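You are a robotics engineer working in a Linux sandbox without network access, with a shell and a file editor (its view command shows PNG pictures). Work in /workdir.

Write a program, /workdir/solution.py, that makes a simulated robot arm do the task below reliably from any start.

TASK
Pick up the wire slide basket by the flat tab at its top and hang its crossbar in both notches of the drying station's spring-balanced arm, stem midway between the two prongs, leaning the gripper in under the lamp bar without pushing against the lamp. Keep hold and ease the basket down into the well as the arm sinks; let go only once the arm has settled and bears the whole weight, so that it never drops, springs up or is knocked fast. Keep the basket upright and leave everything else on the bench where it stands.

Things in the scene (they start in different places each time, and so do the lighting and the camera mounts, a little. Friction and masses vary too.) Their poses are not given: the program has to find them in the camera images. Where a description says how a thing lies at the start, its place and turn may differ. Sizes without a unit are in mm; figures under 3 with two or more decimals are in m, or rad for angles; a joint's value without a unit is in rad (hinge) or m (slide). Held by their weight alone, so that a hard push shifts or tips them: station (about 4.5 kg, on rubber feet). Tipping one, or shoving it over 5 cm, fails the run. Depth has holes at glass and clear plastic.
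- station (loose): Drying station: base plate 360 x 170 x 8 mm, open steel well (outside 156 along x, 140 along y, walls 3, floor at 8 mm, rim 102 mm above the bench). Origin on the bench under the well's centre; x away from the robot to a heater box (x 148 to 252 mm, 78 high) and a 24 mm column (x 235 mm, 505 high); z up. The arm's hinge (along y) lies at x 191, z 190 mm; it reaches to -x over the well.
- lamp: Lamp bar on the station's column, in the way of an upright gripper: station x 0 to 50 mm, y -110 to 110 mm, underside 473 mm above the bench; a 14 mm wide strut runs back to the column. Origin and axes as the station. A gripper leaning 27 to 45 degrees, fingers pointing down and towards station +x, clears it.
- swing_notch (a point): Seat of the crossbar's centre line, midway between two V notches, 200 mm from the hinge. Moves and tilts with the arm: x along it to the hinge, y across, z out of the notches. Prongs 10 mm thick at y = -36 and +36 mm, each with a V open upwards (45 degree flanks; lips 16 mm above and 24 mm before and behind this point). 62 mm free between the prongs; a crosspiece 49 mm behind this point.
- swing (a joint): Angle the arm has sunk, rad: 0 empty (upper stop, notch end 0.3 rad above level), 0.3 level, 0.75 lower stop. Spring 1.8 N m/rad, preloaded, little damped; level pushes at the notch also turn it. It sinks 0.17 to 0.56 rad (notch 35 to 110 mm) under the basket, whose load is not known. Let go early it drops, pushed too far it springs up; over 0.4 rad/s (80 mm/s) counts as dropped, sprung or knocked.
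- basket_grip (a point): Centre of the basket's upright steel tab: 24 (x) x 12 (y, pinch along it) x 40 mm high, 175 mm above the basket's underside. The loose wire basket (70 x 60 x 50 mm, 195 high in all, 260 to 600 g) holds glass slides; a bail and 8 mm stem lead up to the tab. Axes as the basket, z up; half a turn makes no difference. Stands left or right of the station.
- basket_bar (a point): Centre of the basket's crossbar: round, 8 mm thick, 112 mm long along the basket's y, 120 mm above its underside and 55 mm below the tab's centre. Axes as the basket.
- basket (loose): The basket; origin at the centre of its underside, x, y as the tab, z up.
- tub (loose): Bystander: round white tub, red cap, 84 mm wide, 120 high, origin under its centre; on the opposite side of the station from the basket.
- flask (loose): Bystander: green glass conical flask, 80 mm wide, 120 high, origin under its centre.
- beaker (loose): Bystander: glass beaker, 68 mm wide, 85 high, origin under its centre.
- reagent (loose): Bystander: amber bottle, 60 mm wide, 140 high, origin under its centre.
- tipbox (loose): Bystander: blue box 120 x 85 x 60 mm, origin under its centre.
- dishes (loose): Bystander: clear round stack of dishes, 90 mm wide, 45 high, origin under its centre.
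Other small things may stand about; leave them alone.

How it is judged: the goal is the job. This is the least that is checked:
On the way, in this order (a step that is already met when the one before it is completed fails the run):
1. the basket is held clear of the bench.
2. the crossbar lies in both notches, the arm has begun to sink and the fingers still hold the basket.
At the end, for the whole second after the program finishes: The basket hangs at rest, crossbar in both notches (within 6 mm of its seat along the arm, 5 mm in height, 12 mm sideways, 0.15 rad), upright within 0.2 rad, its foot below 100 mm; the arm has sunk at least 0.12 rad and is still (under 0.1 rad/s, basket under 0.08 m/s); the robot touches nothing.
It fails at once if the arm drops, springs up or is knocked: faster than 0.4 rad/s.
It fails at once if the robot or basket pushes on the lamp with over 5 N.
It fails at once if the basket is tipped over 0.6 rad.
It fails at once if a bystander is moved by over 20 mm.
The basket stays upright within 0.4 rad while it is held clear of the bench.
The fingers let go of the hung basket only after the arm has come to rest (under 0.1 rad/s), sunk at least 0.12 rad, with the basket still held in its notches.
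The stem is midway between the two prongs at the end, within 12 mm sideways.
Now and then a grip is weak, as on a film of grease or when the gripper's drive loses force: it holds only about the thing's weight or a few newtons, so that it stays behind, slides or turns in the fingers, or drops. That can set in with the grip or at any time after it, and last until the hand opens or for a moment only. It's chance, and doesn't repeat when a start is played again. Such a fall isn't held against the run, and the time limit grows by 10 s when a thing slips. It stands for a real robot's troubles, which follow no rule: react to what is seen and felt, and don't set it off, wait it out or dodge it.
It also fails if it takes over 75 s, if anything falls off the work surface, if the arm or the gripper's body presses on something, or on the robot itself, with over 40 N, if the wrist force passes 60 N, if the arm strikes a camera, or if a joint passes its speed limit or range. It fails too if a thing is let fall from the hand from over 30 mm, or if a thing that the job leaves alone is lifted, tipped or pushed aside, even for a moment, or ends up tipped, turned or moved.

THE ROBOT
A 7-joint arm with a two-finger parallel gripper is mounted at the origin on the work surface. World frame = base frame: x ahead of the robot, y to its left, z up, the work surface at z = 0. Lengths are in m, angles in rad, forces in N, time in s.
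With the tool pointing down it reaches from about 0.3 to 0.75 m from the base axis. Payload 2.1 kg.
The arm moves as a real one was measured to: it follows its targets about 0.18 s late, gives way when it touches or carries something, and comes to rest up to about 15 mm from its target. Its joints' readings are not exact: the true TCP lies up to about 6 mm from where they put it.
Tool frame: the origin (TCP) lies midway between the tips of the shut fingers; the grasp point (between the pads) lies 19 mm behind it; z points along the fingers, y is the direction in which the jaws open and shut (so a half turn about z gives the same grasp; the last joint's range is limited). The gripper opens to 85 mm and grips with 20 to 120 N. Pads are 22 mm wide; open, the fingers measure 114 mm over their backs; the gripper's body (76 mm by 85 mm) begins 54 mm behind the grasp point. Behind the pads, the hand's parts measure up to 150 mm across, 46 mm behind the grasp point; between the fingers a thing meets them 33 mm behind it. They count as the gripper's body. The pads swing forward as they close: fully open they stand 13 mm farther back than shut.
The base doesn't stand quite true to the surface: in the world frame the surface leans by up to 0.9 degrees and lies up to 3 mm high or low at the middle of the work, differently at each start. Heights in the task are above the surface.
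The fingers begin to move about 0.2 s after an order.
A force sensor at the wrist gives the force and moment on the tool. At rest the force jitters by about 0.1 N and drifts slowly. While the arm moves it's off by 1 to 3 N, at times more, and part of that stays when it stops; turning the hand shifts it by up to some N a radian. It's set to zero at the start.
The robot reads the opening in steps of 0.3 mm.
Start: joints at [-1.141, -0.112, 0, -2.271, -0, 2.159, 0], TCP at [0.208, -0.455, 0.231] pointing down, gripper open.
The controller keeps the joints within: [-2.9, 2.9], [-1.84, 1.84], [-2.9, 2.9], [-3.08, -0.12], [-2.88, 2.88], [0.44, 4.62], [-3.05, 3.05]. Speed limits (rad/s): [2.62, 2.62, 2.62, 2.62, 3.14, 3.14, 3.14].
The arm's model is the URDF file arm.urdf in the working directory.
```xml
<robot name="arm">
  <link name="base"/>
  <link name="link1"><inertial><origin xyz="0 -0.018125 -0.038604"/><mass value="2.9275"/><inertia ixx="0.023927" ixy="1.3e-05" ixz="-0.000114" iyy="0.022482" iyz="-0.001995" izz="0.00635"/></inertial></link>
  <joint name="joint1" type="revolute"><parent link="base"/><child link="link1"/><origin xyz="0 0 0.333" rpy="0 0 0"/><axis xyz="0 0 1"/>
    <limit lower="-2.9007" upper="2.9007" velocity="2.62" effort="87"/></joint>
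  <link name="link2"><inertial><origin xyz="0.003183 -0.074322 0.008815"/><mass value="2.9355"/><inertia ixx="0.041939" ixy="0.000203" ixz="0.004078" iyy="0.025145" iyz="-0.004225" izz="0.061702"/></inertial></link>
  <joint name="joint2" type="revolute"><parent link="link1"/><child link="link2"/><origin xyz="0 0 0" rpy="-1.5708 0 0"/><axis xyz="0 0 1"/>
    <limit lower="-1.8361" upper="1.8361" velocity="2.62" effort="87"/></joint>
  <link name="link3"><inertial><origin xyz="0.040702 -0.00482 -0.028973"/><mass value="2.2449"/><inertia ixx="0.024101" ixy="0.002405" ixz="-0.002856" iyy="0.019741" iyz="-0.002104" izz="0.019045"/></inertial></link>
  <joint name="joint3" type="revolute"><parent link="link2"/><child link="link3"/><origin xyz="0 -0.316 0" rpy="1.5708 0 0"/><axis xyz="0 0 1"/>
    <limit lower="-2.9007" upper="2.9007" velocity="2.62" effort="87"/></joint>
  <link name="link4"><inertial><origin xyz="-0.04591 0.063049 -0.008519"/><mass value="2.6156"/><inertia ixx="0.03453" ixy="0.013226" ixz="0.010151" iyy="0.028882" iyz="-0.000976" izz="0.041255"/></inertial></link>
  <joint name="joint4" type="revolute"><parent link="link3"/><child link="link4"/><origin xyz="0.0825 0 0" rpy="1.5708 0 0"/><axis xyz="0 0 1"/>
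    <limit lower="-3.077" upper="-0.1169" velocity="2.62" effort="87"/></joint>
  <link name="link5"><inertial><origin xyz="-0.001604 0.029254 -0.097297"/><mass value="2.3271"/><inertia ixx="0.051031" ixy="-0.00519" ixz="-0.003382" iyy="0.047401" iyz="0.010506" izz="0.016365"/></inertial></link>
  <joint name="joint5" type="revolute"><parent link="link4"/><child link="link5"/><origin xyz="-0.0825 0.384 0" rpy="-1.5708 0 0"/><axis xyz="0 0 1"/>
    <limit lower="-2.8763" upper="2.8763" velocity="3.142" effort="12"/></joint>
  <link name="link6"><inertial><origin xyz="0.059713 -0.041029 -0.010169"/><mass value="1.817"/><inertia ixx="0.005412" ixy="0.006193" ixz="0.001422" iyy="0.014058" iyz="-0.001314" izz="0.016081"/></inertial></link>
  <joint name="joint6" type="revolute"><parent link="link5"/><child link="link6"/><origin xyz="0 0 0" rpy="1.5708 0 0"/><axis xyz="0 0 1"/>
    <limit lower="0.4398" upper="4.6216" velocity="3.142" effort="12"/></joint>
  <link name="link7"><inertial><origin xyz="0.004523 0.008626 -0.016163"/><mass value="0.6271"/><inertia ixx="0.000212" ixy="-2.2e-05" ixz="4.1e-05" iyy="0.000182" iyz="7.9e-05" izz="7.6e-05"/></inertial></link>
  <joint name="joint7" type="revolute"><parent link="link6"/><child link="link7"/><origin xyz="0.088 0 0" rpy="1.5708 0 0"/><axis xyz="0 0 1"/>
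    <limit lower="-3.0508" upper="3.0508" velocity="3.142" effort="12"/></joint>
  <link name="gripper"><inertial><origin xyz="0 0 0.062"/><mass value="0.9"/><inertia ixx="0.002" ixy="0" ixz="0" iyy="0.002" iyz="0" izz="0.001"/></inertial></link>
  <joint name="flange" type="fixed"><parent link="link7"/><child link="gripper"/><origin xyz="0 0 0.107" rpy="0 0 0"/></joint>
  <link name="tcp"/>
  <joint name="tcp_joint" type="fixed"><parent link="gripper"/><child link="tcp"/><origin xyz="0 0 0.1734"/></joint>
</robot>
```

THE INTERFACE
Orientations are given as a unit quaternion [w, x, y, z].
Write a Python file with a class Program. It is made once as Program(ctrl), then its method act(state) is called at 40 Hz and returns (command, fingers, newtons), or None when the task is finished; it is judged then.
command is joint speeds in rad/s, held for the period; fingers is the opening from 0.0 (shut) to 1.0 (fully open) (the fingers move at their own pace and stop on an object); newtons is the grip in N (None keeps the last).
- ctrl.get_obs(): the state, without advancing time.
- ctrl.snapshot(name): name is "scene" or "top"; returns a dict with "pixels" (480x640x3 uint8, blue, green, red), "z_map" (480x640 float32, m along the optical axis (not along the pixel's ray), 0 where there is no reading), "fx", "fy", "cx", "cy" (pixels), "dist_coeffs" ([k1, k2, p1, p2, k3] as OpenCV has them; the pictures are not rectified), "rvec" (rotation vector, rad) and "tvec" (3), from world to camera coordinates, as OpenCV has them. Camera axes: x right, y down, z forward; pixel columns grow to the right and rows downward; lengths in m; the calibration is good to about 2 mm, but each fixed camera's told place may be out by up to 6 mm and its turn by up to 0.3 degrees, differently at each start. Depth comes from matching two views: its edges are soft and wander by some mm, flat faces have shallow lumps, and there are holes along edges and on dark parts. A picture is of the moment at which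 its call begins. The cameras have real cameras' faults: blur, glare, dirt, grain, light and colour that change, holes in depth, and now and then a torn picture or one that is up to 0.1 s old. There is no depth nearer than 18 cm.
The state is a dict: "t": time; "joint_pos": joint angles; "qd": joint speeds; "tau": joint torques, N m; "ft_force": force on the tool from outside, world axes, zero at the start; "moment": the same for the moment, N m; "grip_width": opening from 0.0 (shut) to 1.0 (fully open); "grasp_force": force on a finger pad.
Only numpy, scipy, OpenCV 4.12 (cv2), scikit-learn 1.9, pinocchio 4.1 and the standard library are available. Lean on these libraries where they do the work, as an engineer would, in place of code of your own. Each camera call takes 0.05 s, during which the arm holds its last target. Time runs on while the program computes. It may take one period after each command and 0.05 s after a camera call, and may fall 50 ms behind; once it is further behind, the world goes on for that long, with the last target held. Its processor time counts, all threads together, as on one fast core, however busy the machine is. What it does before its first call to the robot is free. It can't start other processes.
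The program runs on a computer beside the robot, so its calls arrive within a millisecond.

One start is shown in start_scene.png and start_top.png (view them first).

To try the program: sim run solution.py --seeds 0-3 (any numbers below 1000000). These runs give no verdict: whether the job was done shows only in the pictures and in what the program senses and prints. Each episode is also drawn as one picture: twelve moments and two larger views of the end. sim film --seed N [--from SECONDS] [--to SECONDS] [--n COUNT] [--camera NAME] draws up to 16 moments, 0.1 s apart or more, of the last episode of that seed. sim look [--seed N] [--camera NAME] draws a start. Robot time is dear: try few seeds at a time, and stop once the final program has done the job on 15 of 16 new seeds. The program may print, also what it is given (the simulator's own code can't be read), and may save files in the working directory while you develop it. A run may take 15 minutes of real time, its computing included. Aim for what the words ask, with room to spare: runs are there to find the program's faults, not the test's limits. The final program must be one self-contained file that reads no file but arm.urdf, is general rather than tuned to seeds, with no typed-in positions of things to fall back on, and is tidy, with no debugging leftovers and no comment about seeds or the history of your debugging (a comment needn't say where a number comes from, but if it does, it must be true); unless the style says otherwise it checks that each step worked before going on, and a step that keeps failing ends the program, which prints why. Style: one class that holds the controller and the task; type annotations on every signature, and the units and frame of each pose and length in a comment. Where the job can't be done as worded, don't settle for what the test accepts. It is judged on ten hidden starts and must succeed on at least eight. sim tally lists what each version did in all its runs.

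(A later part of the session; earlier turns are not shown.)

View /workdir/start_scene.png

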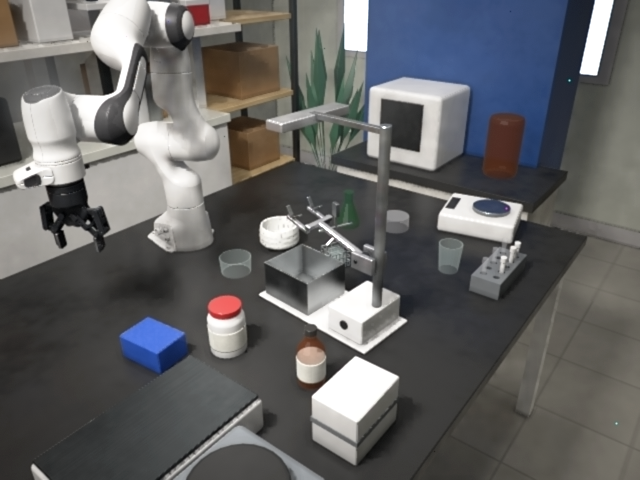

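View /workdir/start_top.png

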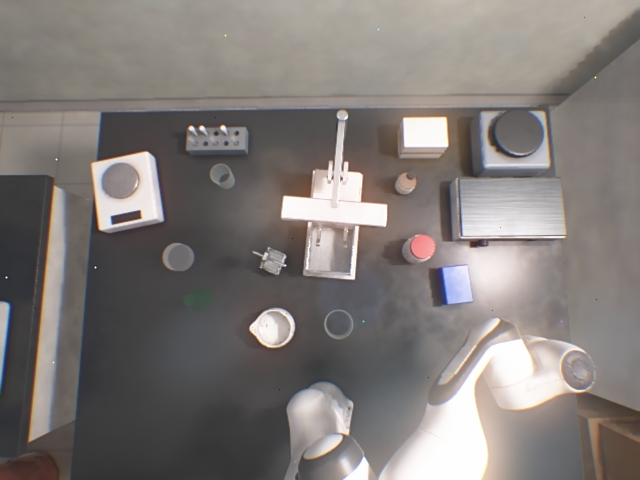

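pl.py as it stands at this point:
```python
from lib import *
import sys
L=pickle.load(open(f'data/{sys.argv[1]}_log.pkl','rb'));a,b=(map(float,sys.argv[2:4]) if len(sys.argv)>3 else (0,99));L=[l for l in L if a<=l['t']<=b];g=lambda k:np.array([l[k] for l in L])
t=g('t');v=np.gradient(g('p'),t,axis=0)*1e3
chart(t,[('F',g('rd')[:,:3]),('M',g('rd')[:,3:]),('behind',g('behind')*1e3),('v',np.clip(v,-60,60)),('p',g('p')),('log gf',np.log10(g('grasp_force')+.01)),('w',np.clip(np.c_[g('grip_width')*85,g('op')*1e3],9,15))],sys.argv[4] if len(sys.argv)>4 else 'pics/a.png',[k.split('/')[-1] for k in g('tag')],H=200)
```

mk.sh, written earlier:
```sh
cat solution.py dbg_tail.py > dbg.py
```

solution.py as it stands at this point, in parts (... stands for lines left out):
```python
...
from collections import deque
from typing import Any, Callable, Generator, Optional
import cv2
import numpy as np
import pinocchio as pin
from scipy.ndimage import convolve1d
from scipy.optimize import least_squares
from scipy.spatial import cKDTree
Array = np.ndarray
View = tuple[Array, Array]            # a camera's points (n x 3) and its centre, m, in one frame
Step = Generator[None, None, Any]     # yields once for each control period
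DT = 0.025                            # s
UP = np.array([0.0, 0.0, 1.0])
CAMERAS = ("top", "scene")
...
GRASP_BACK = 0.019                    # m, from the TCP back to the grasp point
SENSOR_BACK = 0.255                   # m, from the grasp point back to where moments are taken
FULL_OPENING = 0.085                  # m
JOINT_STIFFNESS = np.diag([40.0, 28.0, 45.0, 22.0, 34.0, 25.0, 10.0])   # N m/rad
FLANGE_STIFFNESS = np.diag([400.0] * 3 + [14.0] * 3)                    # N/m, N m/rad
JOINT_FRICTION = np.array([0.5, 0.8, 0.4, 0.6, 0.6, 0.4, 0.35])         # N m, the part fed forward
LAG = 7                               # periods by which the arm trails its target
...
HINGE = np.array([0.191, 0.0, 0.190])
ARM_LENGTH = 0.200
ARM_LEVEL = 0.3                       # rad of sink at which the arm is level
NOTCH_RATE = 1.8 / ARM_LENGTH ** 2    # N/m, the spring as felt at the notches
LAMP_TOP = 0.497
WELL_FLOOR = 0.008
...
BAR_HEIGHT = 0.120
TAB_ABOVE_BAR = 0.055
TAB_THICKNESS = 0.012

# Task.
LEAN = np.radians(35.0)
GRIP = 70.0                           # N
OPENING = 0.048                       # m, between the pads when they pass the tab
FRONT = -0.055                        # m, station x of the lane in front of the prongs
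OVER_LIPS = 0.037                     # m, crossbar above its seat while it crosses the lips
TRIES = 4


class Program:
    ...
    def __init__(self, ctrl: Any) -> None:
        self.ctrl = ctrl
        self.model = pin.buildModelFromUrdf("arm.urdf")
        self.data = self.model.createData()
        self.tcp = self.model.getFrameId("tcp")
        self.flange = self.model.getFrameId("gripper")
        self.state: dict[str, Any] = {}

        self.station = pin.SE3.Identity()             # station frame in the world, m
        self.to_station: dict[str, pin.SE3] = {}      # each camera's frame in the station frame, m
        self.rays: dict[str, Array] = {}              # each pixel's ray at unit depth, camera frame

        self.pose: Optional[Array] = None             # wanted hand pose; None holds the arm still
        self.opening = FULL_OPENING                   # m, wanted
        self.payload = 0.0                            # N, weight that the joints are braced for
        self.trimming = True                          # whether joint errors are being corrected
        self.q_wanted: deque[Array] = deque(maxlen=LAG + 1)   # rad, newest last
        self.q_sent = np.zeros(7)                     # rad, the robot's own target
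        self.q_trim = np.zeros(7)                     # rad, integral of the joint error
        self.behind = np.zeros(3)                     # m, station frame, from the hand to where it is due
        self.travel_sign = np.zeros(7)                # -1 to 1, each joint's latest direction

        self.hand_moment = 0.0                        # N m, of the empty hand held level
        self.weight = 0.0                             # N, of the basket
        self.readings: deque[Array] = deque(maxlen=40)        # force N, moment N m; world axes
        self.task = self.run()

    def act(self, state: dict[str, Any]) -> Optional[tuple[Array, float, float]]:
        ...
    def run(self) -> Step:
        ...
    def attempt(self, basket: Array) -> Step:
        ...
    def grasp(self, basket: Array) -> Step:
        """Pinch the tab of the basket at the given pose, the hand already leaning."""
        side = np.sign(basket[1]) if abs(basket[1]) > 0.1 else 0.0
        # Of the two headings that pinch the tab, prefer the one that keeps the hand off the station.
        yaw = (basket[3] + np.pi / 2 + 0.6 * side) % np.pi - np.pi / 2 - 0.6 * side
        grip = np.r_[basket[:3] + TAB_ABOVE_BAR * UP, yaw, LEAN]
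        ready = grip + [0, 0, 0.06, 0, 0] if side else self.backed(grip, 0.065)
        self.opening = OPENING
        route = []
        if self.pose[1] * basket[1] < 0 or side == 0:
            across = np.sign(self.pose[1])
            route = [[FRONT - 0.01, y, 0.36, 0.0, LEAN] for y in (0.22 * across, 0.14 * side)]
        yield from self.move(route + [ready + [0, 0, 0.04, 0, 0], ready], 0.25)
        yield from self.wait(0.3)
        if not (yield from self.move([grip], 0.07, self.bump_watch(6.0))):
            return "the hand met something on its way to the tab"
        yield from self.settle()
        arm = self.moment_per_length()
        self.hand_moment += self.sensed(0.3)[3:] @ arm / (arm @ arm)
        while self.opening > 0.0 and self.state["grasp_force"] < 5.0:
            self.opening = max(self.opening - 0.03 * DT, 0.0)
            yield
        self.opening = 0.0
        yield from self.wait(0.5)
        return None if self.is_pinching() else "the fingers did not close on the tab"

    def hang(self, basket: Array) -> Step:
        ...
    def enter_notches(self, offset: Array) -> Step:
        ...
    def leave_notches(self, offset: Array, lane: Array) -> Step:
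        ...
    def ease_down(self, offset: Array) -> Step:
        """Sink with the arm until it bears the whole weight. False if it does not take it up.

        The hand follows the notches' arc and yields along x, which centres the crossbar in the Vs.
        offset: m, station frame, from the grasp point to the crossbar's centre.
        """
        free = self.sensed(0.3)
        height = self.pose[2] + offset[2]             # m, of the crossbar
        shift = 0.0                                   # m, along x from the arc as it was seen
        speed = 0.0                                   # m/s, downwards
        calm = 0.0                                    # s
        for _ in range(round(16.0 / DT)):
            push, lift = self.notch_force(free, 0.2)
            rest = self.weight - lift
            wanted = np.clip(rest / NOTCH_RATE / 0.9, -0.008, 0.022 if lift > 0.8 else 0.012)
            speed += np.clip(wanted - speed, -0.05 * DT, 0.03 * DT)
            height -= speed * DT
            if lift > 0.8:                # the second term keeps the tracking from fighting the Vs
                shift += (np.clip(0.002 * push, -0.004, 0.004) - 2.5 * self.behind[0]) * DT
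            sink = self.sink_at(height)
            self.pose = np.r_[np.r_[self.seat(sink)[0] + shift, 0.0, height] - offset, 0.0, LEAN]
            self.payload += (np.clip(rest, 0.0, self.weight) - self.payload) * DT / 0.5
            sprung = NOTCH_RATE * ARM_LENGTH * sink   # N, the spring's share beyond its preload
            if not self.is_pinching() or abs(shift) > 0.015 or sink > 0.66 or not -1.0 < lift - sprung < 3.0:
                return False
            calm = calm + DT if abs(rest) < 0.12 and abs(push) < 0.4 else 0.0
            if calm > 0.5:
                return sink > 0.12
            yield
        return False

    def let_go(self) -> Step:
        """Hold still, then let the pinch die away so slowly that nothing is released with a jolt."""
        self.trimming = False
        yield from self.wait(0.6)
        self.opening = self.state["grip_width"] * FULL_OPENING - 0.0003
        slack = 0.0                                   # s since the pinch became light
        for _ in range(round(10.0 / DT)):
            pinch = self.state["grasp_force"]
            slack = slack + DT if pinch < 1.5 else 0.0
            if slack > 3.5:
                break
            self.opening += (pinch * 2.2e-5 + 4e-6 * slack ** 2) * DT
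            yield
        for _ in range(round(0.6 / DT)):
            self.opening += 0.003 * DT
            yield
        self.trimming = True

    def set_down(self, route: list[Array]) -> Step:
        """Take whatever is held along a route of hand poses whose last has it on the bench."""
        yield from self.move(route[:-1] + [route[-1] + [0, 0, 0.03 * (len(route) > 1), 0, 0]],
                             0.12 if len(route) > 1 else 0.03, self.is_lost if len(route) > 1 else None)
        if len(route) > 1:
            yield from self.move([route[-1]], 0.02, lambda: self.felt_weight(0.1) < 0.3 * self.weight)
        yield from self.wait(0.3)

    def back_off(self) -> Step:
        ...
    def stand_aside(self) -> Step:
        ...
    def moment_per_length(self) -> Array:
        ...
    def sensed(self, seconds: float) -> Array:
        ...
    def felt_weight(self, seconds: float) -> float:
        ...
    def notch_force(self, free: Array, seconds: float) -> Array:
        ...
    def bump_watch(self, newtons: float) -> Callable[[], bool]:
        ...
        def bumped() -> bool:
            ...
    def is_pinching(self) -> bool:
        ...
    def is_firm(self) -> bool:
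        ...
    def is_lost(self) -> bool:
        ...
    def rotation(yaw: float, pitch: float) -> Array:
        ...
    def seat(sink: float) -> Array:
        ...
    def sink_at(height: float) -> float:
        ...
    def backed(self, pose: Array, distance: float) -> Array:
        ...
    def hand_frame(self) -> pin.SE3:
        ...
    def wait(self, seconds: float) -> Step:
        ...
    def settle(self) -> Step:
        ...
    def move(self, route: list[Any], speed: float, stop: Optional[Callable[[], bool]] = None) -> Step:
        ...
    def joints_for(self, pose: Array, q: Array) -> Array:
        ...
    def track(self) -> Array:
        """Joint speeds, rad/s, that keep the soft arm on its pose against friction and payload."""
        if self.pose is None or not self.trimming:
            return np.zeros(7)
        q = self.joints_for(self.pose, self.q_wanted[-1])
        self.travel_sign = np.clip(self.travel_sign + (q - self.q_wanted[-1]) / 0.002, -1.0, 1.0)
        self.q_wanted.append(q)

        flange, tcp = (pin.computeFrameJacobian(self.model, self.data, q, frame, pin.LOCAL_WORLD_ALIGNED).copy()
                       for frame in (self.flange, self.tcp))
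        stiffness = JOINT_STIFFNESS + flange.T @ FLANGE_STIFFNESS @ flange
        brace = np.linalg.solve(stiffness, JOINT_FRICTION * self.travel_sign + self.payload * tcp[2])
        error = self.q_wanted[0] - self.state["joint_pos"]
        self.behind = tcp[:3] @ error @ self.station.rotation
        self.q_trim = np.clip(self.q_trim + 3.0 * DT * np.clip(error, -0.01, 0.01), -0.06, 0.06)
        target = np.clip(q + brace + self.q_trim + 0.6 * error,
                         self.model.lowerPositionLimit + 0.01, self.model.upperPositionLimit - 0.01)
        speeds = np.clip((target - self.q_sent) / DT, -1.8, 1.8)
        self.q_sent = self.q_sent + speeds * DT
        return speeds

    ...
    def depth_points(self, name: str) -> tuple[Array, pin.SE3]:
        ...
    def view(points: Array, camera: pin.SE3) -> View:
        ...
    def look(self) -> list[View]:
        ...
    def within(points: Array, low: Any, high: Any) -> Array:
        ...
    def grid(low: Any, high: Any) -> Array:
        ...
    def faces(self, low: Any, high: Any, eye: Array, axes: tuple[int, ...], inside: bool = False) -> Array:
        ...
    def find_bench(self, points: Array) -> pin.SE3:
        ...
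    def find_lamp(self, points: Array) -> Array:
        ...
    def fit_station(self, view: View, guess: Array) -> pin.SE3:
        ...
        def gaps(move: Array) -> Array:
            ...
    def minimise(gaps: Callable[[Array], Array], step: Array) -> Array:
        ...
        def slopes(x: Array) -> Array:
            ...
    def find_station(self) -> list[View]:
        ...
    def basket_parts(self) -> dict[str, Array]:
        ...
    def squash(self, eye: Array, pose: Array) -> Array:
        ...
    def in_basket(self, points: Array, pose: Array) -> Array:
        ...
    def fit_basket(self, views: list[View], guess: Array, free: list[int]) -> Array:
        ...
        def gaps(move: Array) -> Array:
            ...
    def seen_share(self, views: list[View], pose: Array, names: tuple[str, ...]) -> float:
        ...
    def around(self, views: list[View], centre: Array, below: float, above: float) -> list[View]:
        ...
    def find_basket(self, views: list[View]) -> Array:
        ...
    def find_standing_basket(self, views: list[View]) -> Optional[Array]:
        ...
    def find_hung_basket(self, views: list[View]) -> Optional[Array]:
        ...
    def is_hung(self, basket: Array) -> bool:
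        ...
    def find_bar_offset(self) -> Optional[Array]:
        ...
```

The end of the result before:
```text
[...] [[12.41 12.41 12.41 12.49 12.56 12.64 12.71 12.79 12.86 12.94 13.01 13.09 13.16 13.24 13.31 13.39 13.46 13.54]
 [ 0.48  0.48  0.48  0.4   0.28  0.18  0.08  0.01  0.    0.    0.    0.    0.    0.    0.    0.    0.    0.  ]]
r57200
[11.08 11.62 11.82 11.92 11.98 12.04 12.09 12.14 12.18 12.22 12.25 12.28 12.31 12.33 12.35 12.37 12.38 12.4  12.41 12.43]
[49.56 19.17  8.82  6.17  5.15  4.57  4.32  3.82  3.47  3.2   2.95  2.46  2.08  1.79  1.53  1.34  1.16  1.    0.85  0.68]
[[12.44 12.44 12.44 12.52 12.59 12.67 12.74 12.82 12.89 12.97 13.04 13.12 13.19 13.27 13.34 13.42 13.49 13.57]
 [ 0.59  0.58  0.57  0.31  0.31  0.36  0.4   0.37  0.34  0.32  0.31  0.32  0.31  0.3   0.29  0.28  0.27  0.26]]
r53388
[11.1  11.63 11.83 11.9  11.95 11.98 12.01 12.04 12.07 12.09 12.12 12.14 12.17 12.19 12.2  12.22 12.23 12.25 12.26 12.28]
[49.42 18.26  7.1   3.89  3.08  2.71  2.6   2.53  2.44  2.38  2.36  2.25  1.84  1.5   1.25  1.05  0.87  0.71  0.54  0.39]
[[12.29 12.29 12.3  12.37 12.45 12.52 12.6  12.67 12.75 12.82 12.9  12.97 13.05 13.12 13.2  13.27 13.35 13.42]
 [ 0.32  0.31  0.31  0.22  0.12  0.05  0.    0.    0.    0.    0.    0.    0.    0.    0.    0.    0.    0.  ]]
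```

```bash
cd /workdir; python - <<'E'
s=open('solution.py').read()
def rep(a,b):
    global s
    assert s.count(a)==1,a
    s=s.replace(a,b)
a=s.index("        slack = 0.0   ");b=s.index("    def set_down")
s=s[:a]+'''        light = 0.0                                   # s since the pinch became light
        for _ in range(round(12.0 / DT)):
            pinch = self.state["grasp_force"]
            if pinch < 0.02:
                break
            light += DT * (pinch < 1.5)
            self.opening += (2.8e-5 * pinch + min(2e-5 * np.exp(light), 0.002)) * DT
            yield
        yield from self.wait(0.3)
        self.trimming = True

'''+s[b:]
rep("OPENING = 0.048 ","OPENING = 0.060 ")
rep('''        while self.opening > 0.0 and self.state["grasp_force"] < 5.0:
            self.opening = max(self.opening - 0.03 * DT, 0.0)
            yield
        self.opening = 0.0
        yield from self.wait(0.5)
        return None if self.is_pinching() else "the fingers did not close on the tab"
''','''        yield from self.close_on_tab()
        return None if self.is_pinching() else "the fingers did not close on the tab"

    def close_on_tab(self) -> Step:
        """Close slowly; if one pad meets the tab early, centre the hand rather than shove the basket."""
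        centred = False
        while self.opening > 0.0 and self.state["grasp_force"] < 5.0:
            gap = self.state["grip_width"] * FULL_OPENING - TAB_THICKNESS
            if not centred and gap > 0.005 and self.state["grasp_force"] > 0.1:
                centred = True
                self.opening = gap + TAB_THICKNESS
                yield from self.wait(0.1)
                across = self.rotation(self.pose[3], 0.0)[:, 1]
                hand = self.hand_frame().rotation
                pushed = np.cross(self.sensed(0.1)[3:], hand[:, 2]) @ self.station.rotation @ across
                yield from self.move([self.pose + np.r_[np.sign(pushed) * gap / 2 * across, 0.0, 0.0]], 0.05)
            self.opening = max(self.opening - (0.05 if self.opening > 0.04 else 0.025) * DT, 0.0)
            yield
        self.opening = 0.0
        yield from self.wait(0.4)
''')
rep('''        self.trimming = True                          # whether joint errors are being corrected
''','''        self.braced = 0.0                             # N, the payload as eased in so far
        self.trimming = True                          # False freezes the robot's target
''')
rep("N, weight that the joints are braced for","N, weight to brace the joints for")
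rep("self.payload * tcp[2])","self.braced * tcp[2])")
rep("        brace = np.linalg","        self.braced += (self.payload - self.braced) * DT / 0.4\n        brace = np.linalg")
rep("self.payload += (np.clip(rest, 0.0, self.weight) - self.payload) * DT / 0.5","self.payload = np.clip(rest, 0.0, self.weight)")
rep('''            rest = self.weight - lift
''','''            lift += push * np.tan(ARM_LEVEL - self.sink_at(height))   # a level push loads the spring too
            rest = self.weight - lift
''')
rep('''            calm = calm + DT if abs(rest) < 0.12 and abs(push) < 0.4 else 0.0
            if calm > 0.5:''','''            borne += DT * (abs(rest) < 0.3)
            slack = 1.0 + 0.3 * max(borne - 1.5, 0.0)
            calm = calm + DT if abs(rest) < 0.12 * slack and abs(push) < 0.12 * self.weight * slack else 0.0
            if calm > 0.4:''')
rep('''        calm = 0.0                                    # s
''','''        borne = calm = 0.0                            # s near, and s steadily at, the balance
''')
open('solution.py','w').write(s)
E
sh mk.sh; sim run dbg.py --seeds 0,1,2,4
```

```text
seed 0: ran (37.21 s, 0.73 s of it while the program computed)
  peaks (forces smoothed over 0.04 s; joint_speed as a share of its limit): {'wrist_N': 6.3, 'joint_speed': 0.29}
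  printed:
    basket [ 0.0842 -0.2575  0.12    0.3312  0.    ]
    name r49171 [0.4917 0.0432 0.0021] [ 0.0096  0.0053 -0.2429]
    t 16.0 offset [-0.0022  0.001  -0.0561] fit [-0.0568  0.0038  0.2861  0.      0.0061] W 4.75 F [-0.3217 -0.0304 -5.2133] hm 1.463
    t 26.1 eased True sink 0.401 off [0.     0.0001 0.    ]
    t 32.9 residual [ 0.1774  0.0004 -0.2702  0.0423 -0.0717 -0.1171]
    hung [-0.0087 -0.0012  0.169   0.      0.    ] (0.40510545290655064, array([-0.0008, -0.0012,  0.    ]))
    The basket hangs on the arm.
seed 1: ran (45.8 s, 0.85 s of it while the program computed)
  peaks (forces smoothed over 0.04 s; joint_speed as a share of its limit): {'wrist_N': 6.22, 'joint_speed': 0.23}
  printed:
    basket [-0.0156 -0.3078  0.12   -0.3425  0.    ]
    name r57200 [ 0.572   0.0247 -0.0017] [0.0065 0.0118 0.2279]
    t 16.3 offset [ 0.0016  0.0083 -0.052 ] fit [-0.0558  0.0096  0.2894  0.      0.0202] W 5.49 F [-0.288   0.4252 -5.0654] hm 1.407
    t 29.7 eased True sink 0.475 off [-0.     -0.0001  0.    ]
    t 41.5 residual [ 0.8115 -1.0094  0.1811 -0.2696 -0.2581 -0.4139]
    hung [-0.0063  0.0017  0.1606  0.      0.    ] (0.4474061344651109, array([0.0006, 0.0017, 0.    ]))
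    The basket hangs on the arm.
seed 2: ran (40.54 s, 0.79 s of it while the program computed)
  peaks (forces smoothed over 0.04 s; joint_speed as a share of its limit): {'wrist_N': 5.96, 'joint_speed': 0.3}
  printed:
    basket [-0.0008 -0.2388  0.12    0.0616  0.    ]
    name r55919 [0.5592 0.067  0.0013] [ 0.0139 -0.002  -0.2043]
    t 16.8 offset [-0.0019  0.0045 -0.054 ] fit [-0.056   0.0073  0.287   0.      0.0094] W 5.35 F [-0.0947  0.0096 -5.3361] hm 1.415
    t 27.7 eased True sink 0.451 off [-0.0013 -0.0002  0.    ]
    t 36.2 residual [-0.0761 -0.3767 -0.0189 -0.0005 -0.0275 -0.2047]
    hung [-0.0045 -0.0008  0.1583  0.      0.    ] (0.459086428672163, array([ 0.002 , -0.0008,  0.    ]))
    The basket hangs on the arm.
seed 4: ran (37.72 s, 0.67 s of it while the program computed)
  peaks (forces smoothed over 0.04 s; joint_speed as a share of its limit): {'wrist_N': 5.53, 'joint_speed': 0.28}
  printed:
    basket [ 0.0149 -0.2194  0.12    0.127   0.    ]
    name r52878 [ 0.5288 -0.0088  0.0002] [-0.0046  0.0097 -0.2094]
    t 15.1 offset [-0.0036  0.     -0.0558] fit [-0.0584  0.0015  0.2851  0.     -0.0064] W 4.61 F [ 0.006  -0.2608 -4.5009] hm 1.408
    t 25.1 eased True sink 0.389 off [-0.0005  0.0001  0.    ]
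    t 33.4 residual [ 0.1762  0.1843  0.2415  0.0255 -0.0419 -0.1319]
    hung [-0.0095  0.0004  0.1736  0.      0.    ] (0.38212626026230867, array([-0.0012,  0.0004,  0.    ]))
    The basket hangs on the arm.
seed 0 drawn, picture: /workdir/pics/film_14_0.png
seed 1 drawn, picture: /workdir/pics/film_14_1.png
seed 2 drawn, picture: /workdir/pics/film_14_2.png
seed 4 drawn, picture: /workdir/pics/film_14_4.png
4 run
```

```bash
cd /workdir; python pl.py r57200 5 99; python pl.py r55919 5 99 pics/b.png
```

View /workdir/pics/a.png

View /workdir/pics/b.png

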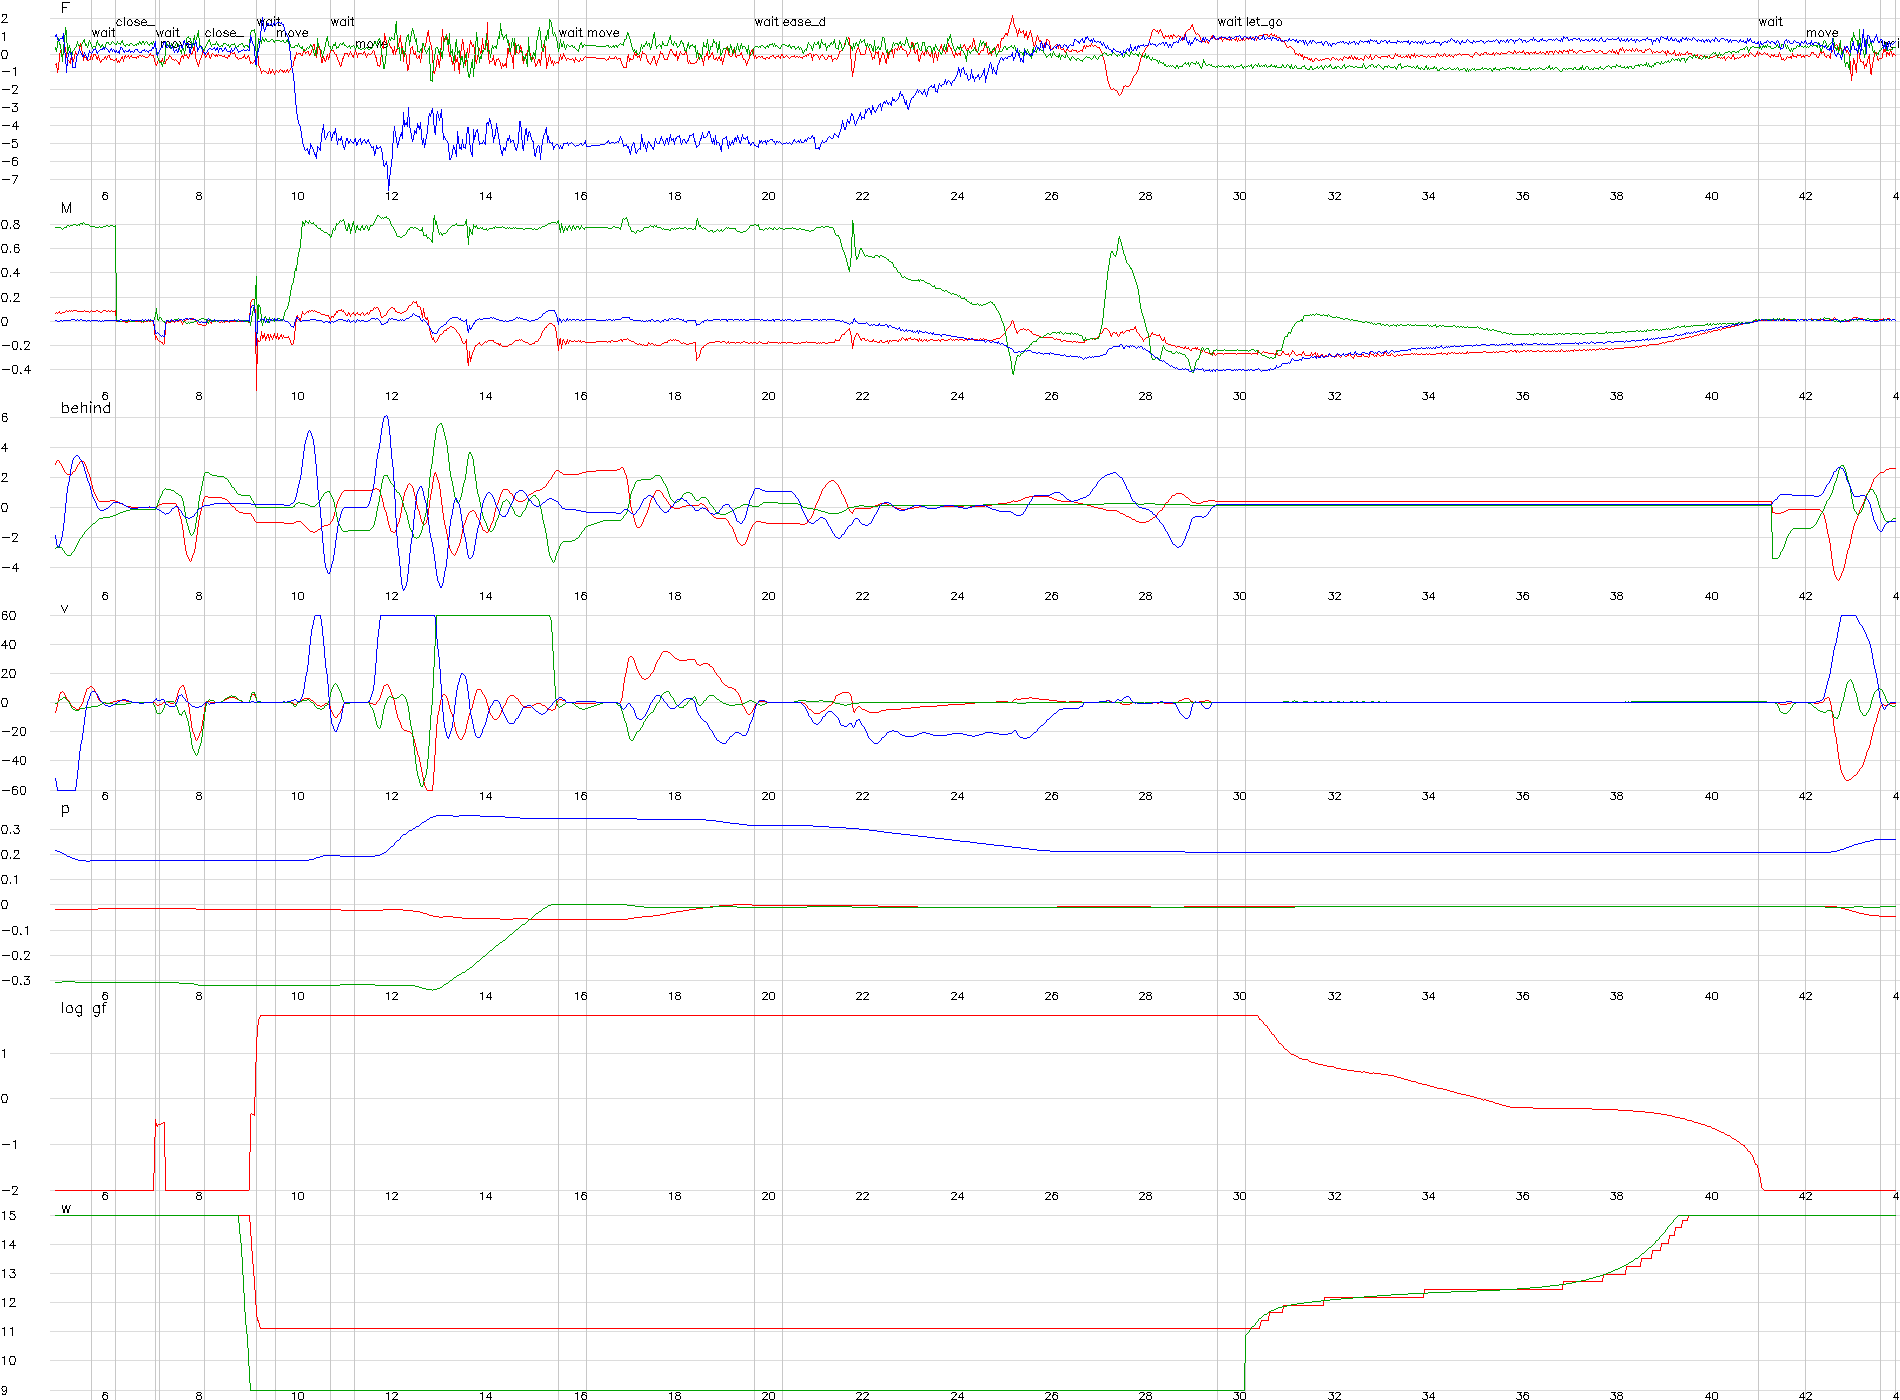

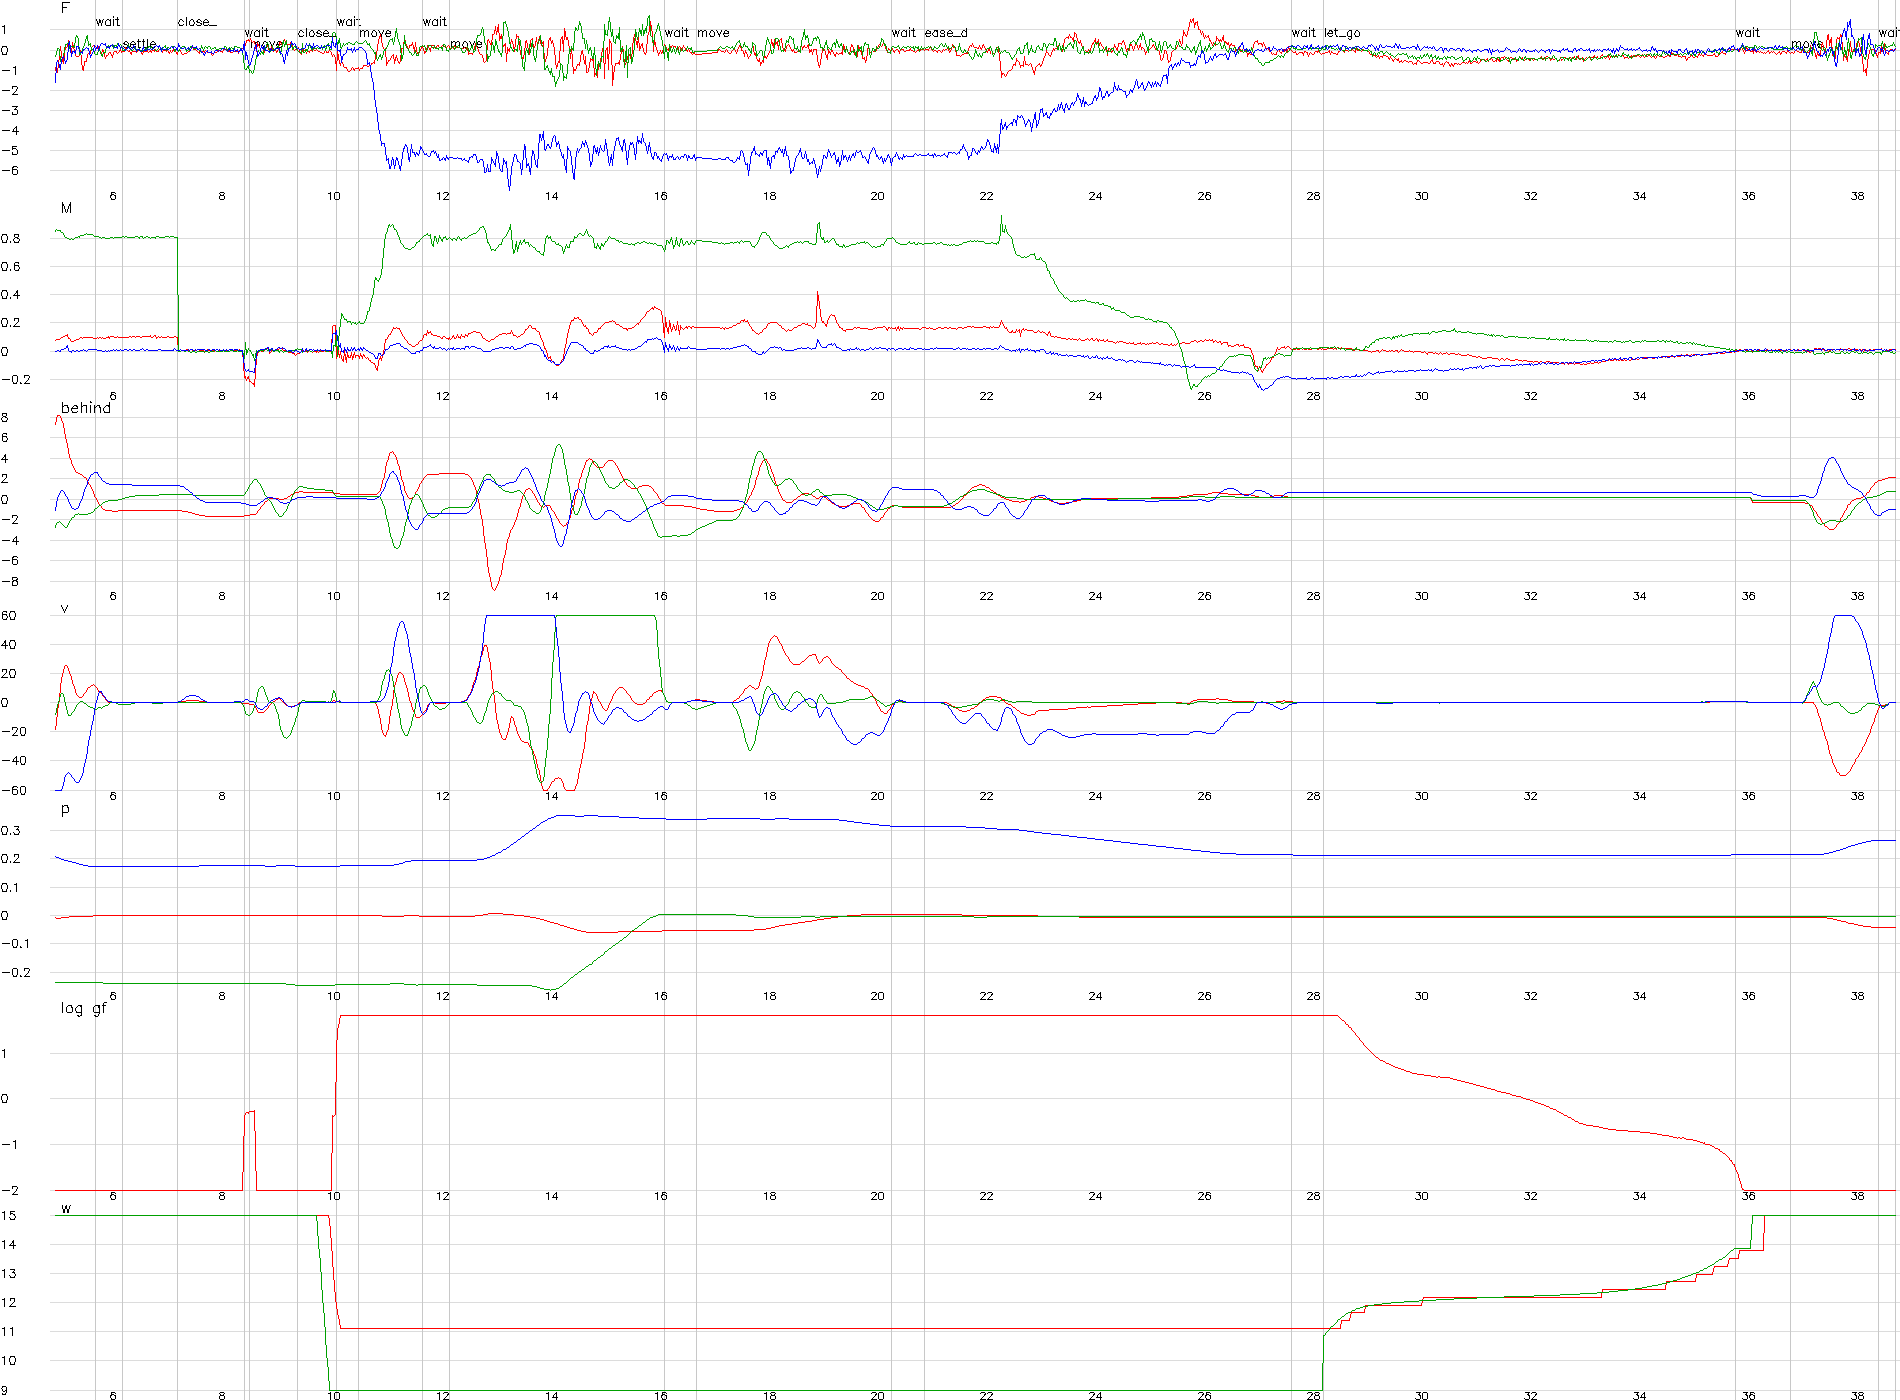

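```bash
cd /workdir; python - <<'E'
import pickle,numpy as np,glob
np.set_printoptions(precision=2,suppress=True,linewidth=200)
for n in glob.glob('data/r*_log.pkl'):
    A=pickle.load(open(n,'rb'));L=[l for l in A if 'enter' in l['tag']]
    M=np.array([l['rd'][3:]@l['Rs'] for l in L]);d=np.linalg.norm(np.diff(M,axis=0),axis=1);i=d.argmax()+1
    print(n,'%.3f'%d.max(),'t %.2f'%L[i]['t'],L[i]['p']*1e3,L[i]['pose'][:3]*1e3,'end',L[-1]['pose'][:3]*1e3,(M[i-1:i+4]-M[i-3]).ravel())
    print('    qd',L[i-2]['qd'],L[i]['qd'],L[i+2]['qd'])
    L=[l for l in A if 'ease' in l['tag']];k=next(l for l in L if abs(l['rd'][4]-L[0]['rd'][4])>.08);print('    contact',(k['p']-L[0]['pose'][:3])*1e3+[0,0,14])
E
```

```text
data/r53388_log.pkl 0.053 t 17.16 [-56.75  -0.69 340.95] [-52.08  -0.07 341.07] end [ -0.21  -0.23 318.  ] [ 0.01 -0.01 -0.    0.02  0.04  0.    0.01  0.06  0.    0.01  0.06 -0.   -0.01  0.06 -0.  ]
    qd [ 0.    0.01  0.    0.    0.01  0.   -0.  ] [-0.    0.04  0.    0.01  0.01 -0.    0.  ] [-0.    0.08  0.    0.04  0.01  0.    0.  ]
    contact [-0.76 -0.08  3.74]
data/r49171_log.pkl 0.117 t 18.12 [-17.13  -1.29 342.21] [-11.7   -0.97 342.  ] end [  2.15  -0.97 319.24] [-0.02  0.01  0.    0.08  0.05  0.04  0.11  0.09  0.06  0.07  0.11  0.04  0.02  0.13  0.02]
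    qd [-0.04  0.11 -0.01  0.07 -0.07  0.05  0.04] [-0.04  0.12 -0.01  0.07 -0.07  0.05  0.03] [-0.03  0.13 -0.01  0.07 -0.07  0.04  0.04]
    contact [ 0.09 -0.12  0.09]
data/r55919_log.pkl 0.243 t 19.02 [-15.5   -5.44 340.53] [-10.38  -4.51 339.5 ] end [  1.8   -4.51 317.08] [0.05 0.03 0.02 0.22 0.2  0.06 0.14 0.19 0.04 0.08 0.08 0.02 0.04 0.05 0.01]
    qd [-0.04  0.11 -0.    0.08 -0.1   0.02  0.06] [-0.03  0.12  0.    0.08 -0.08  0.01  0.06] [-0.02  0.12  0.    0.08 -0.09  0.02  0.05]
    contact [-0.22 -0.35  1.21]
data/r52878_log.pkl 0.180 t 17.29 [-13.71  -0.57 341.59] [ -8.77  -0.01 341.35] end [  3.48  -0.01 318.91] [0.03 0.04 0.01 0.16 0.15 0.05 0.13 0.15 0.05 0.1  0.06 0.04 0.03 0.05 0.01]
    qd [-0.03  0.12 -0.    0.08 -0.08  0.03  0.04] [-0.02  0.12 -0.    0.08 -0.07  0.02  0.05] [-0.01  0.12  0.    0.08 -0.07  0.02  0.05]
    contact [-0.03 -0.04  1.  ]
data/r47065_log.pkl 0.063 t 17.30 [-10.24   0.25 341.19] [ -6.11   0.85 338.86] end [  1.53   0.85 318.82] [-0.01  0.    0.01 -0.06  0.02 -0.03 -0.1   0.04 -0.04 -0.08  0.02 -0.02 -0.08  0.01 -0.02]
    qd [ 0.01  0.13 -0.01  0.06 -0.03  0.07  0.02] [ 0.02  0.13 -0.01  0.06 -0.03  0.07  0.01] [ 0.02  0.13 -0.    0.05 -0.03  0.08  0.03]
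    contact [-0.33 -0.04  3.33]
data/r57200_log.pkl 0.168 t 18.62 [-15.49  -8.73 338.07] [-10.85  -8.26 336.26] end [ -1.68  -8.26 315.12] [-0.   -0.   -0.01 -0.14  0.09 -0.05 -0.11  0.12 -0.04 -0.11  0.05 -0.04 -0.07  0.05 -0.03]
    qd [ 0.02  0.09 -0.    0.07 -0.05  0.03  0.06] [ 0.02  0.09  0.    0.07 -0.06  0.03  0.05] [ 0.01  0.09  0.    0.06 -0.05  0.04  0.04]
    contact [-1.21  0.37  5.33]
```

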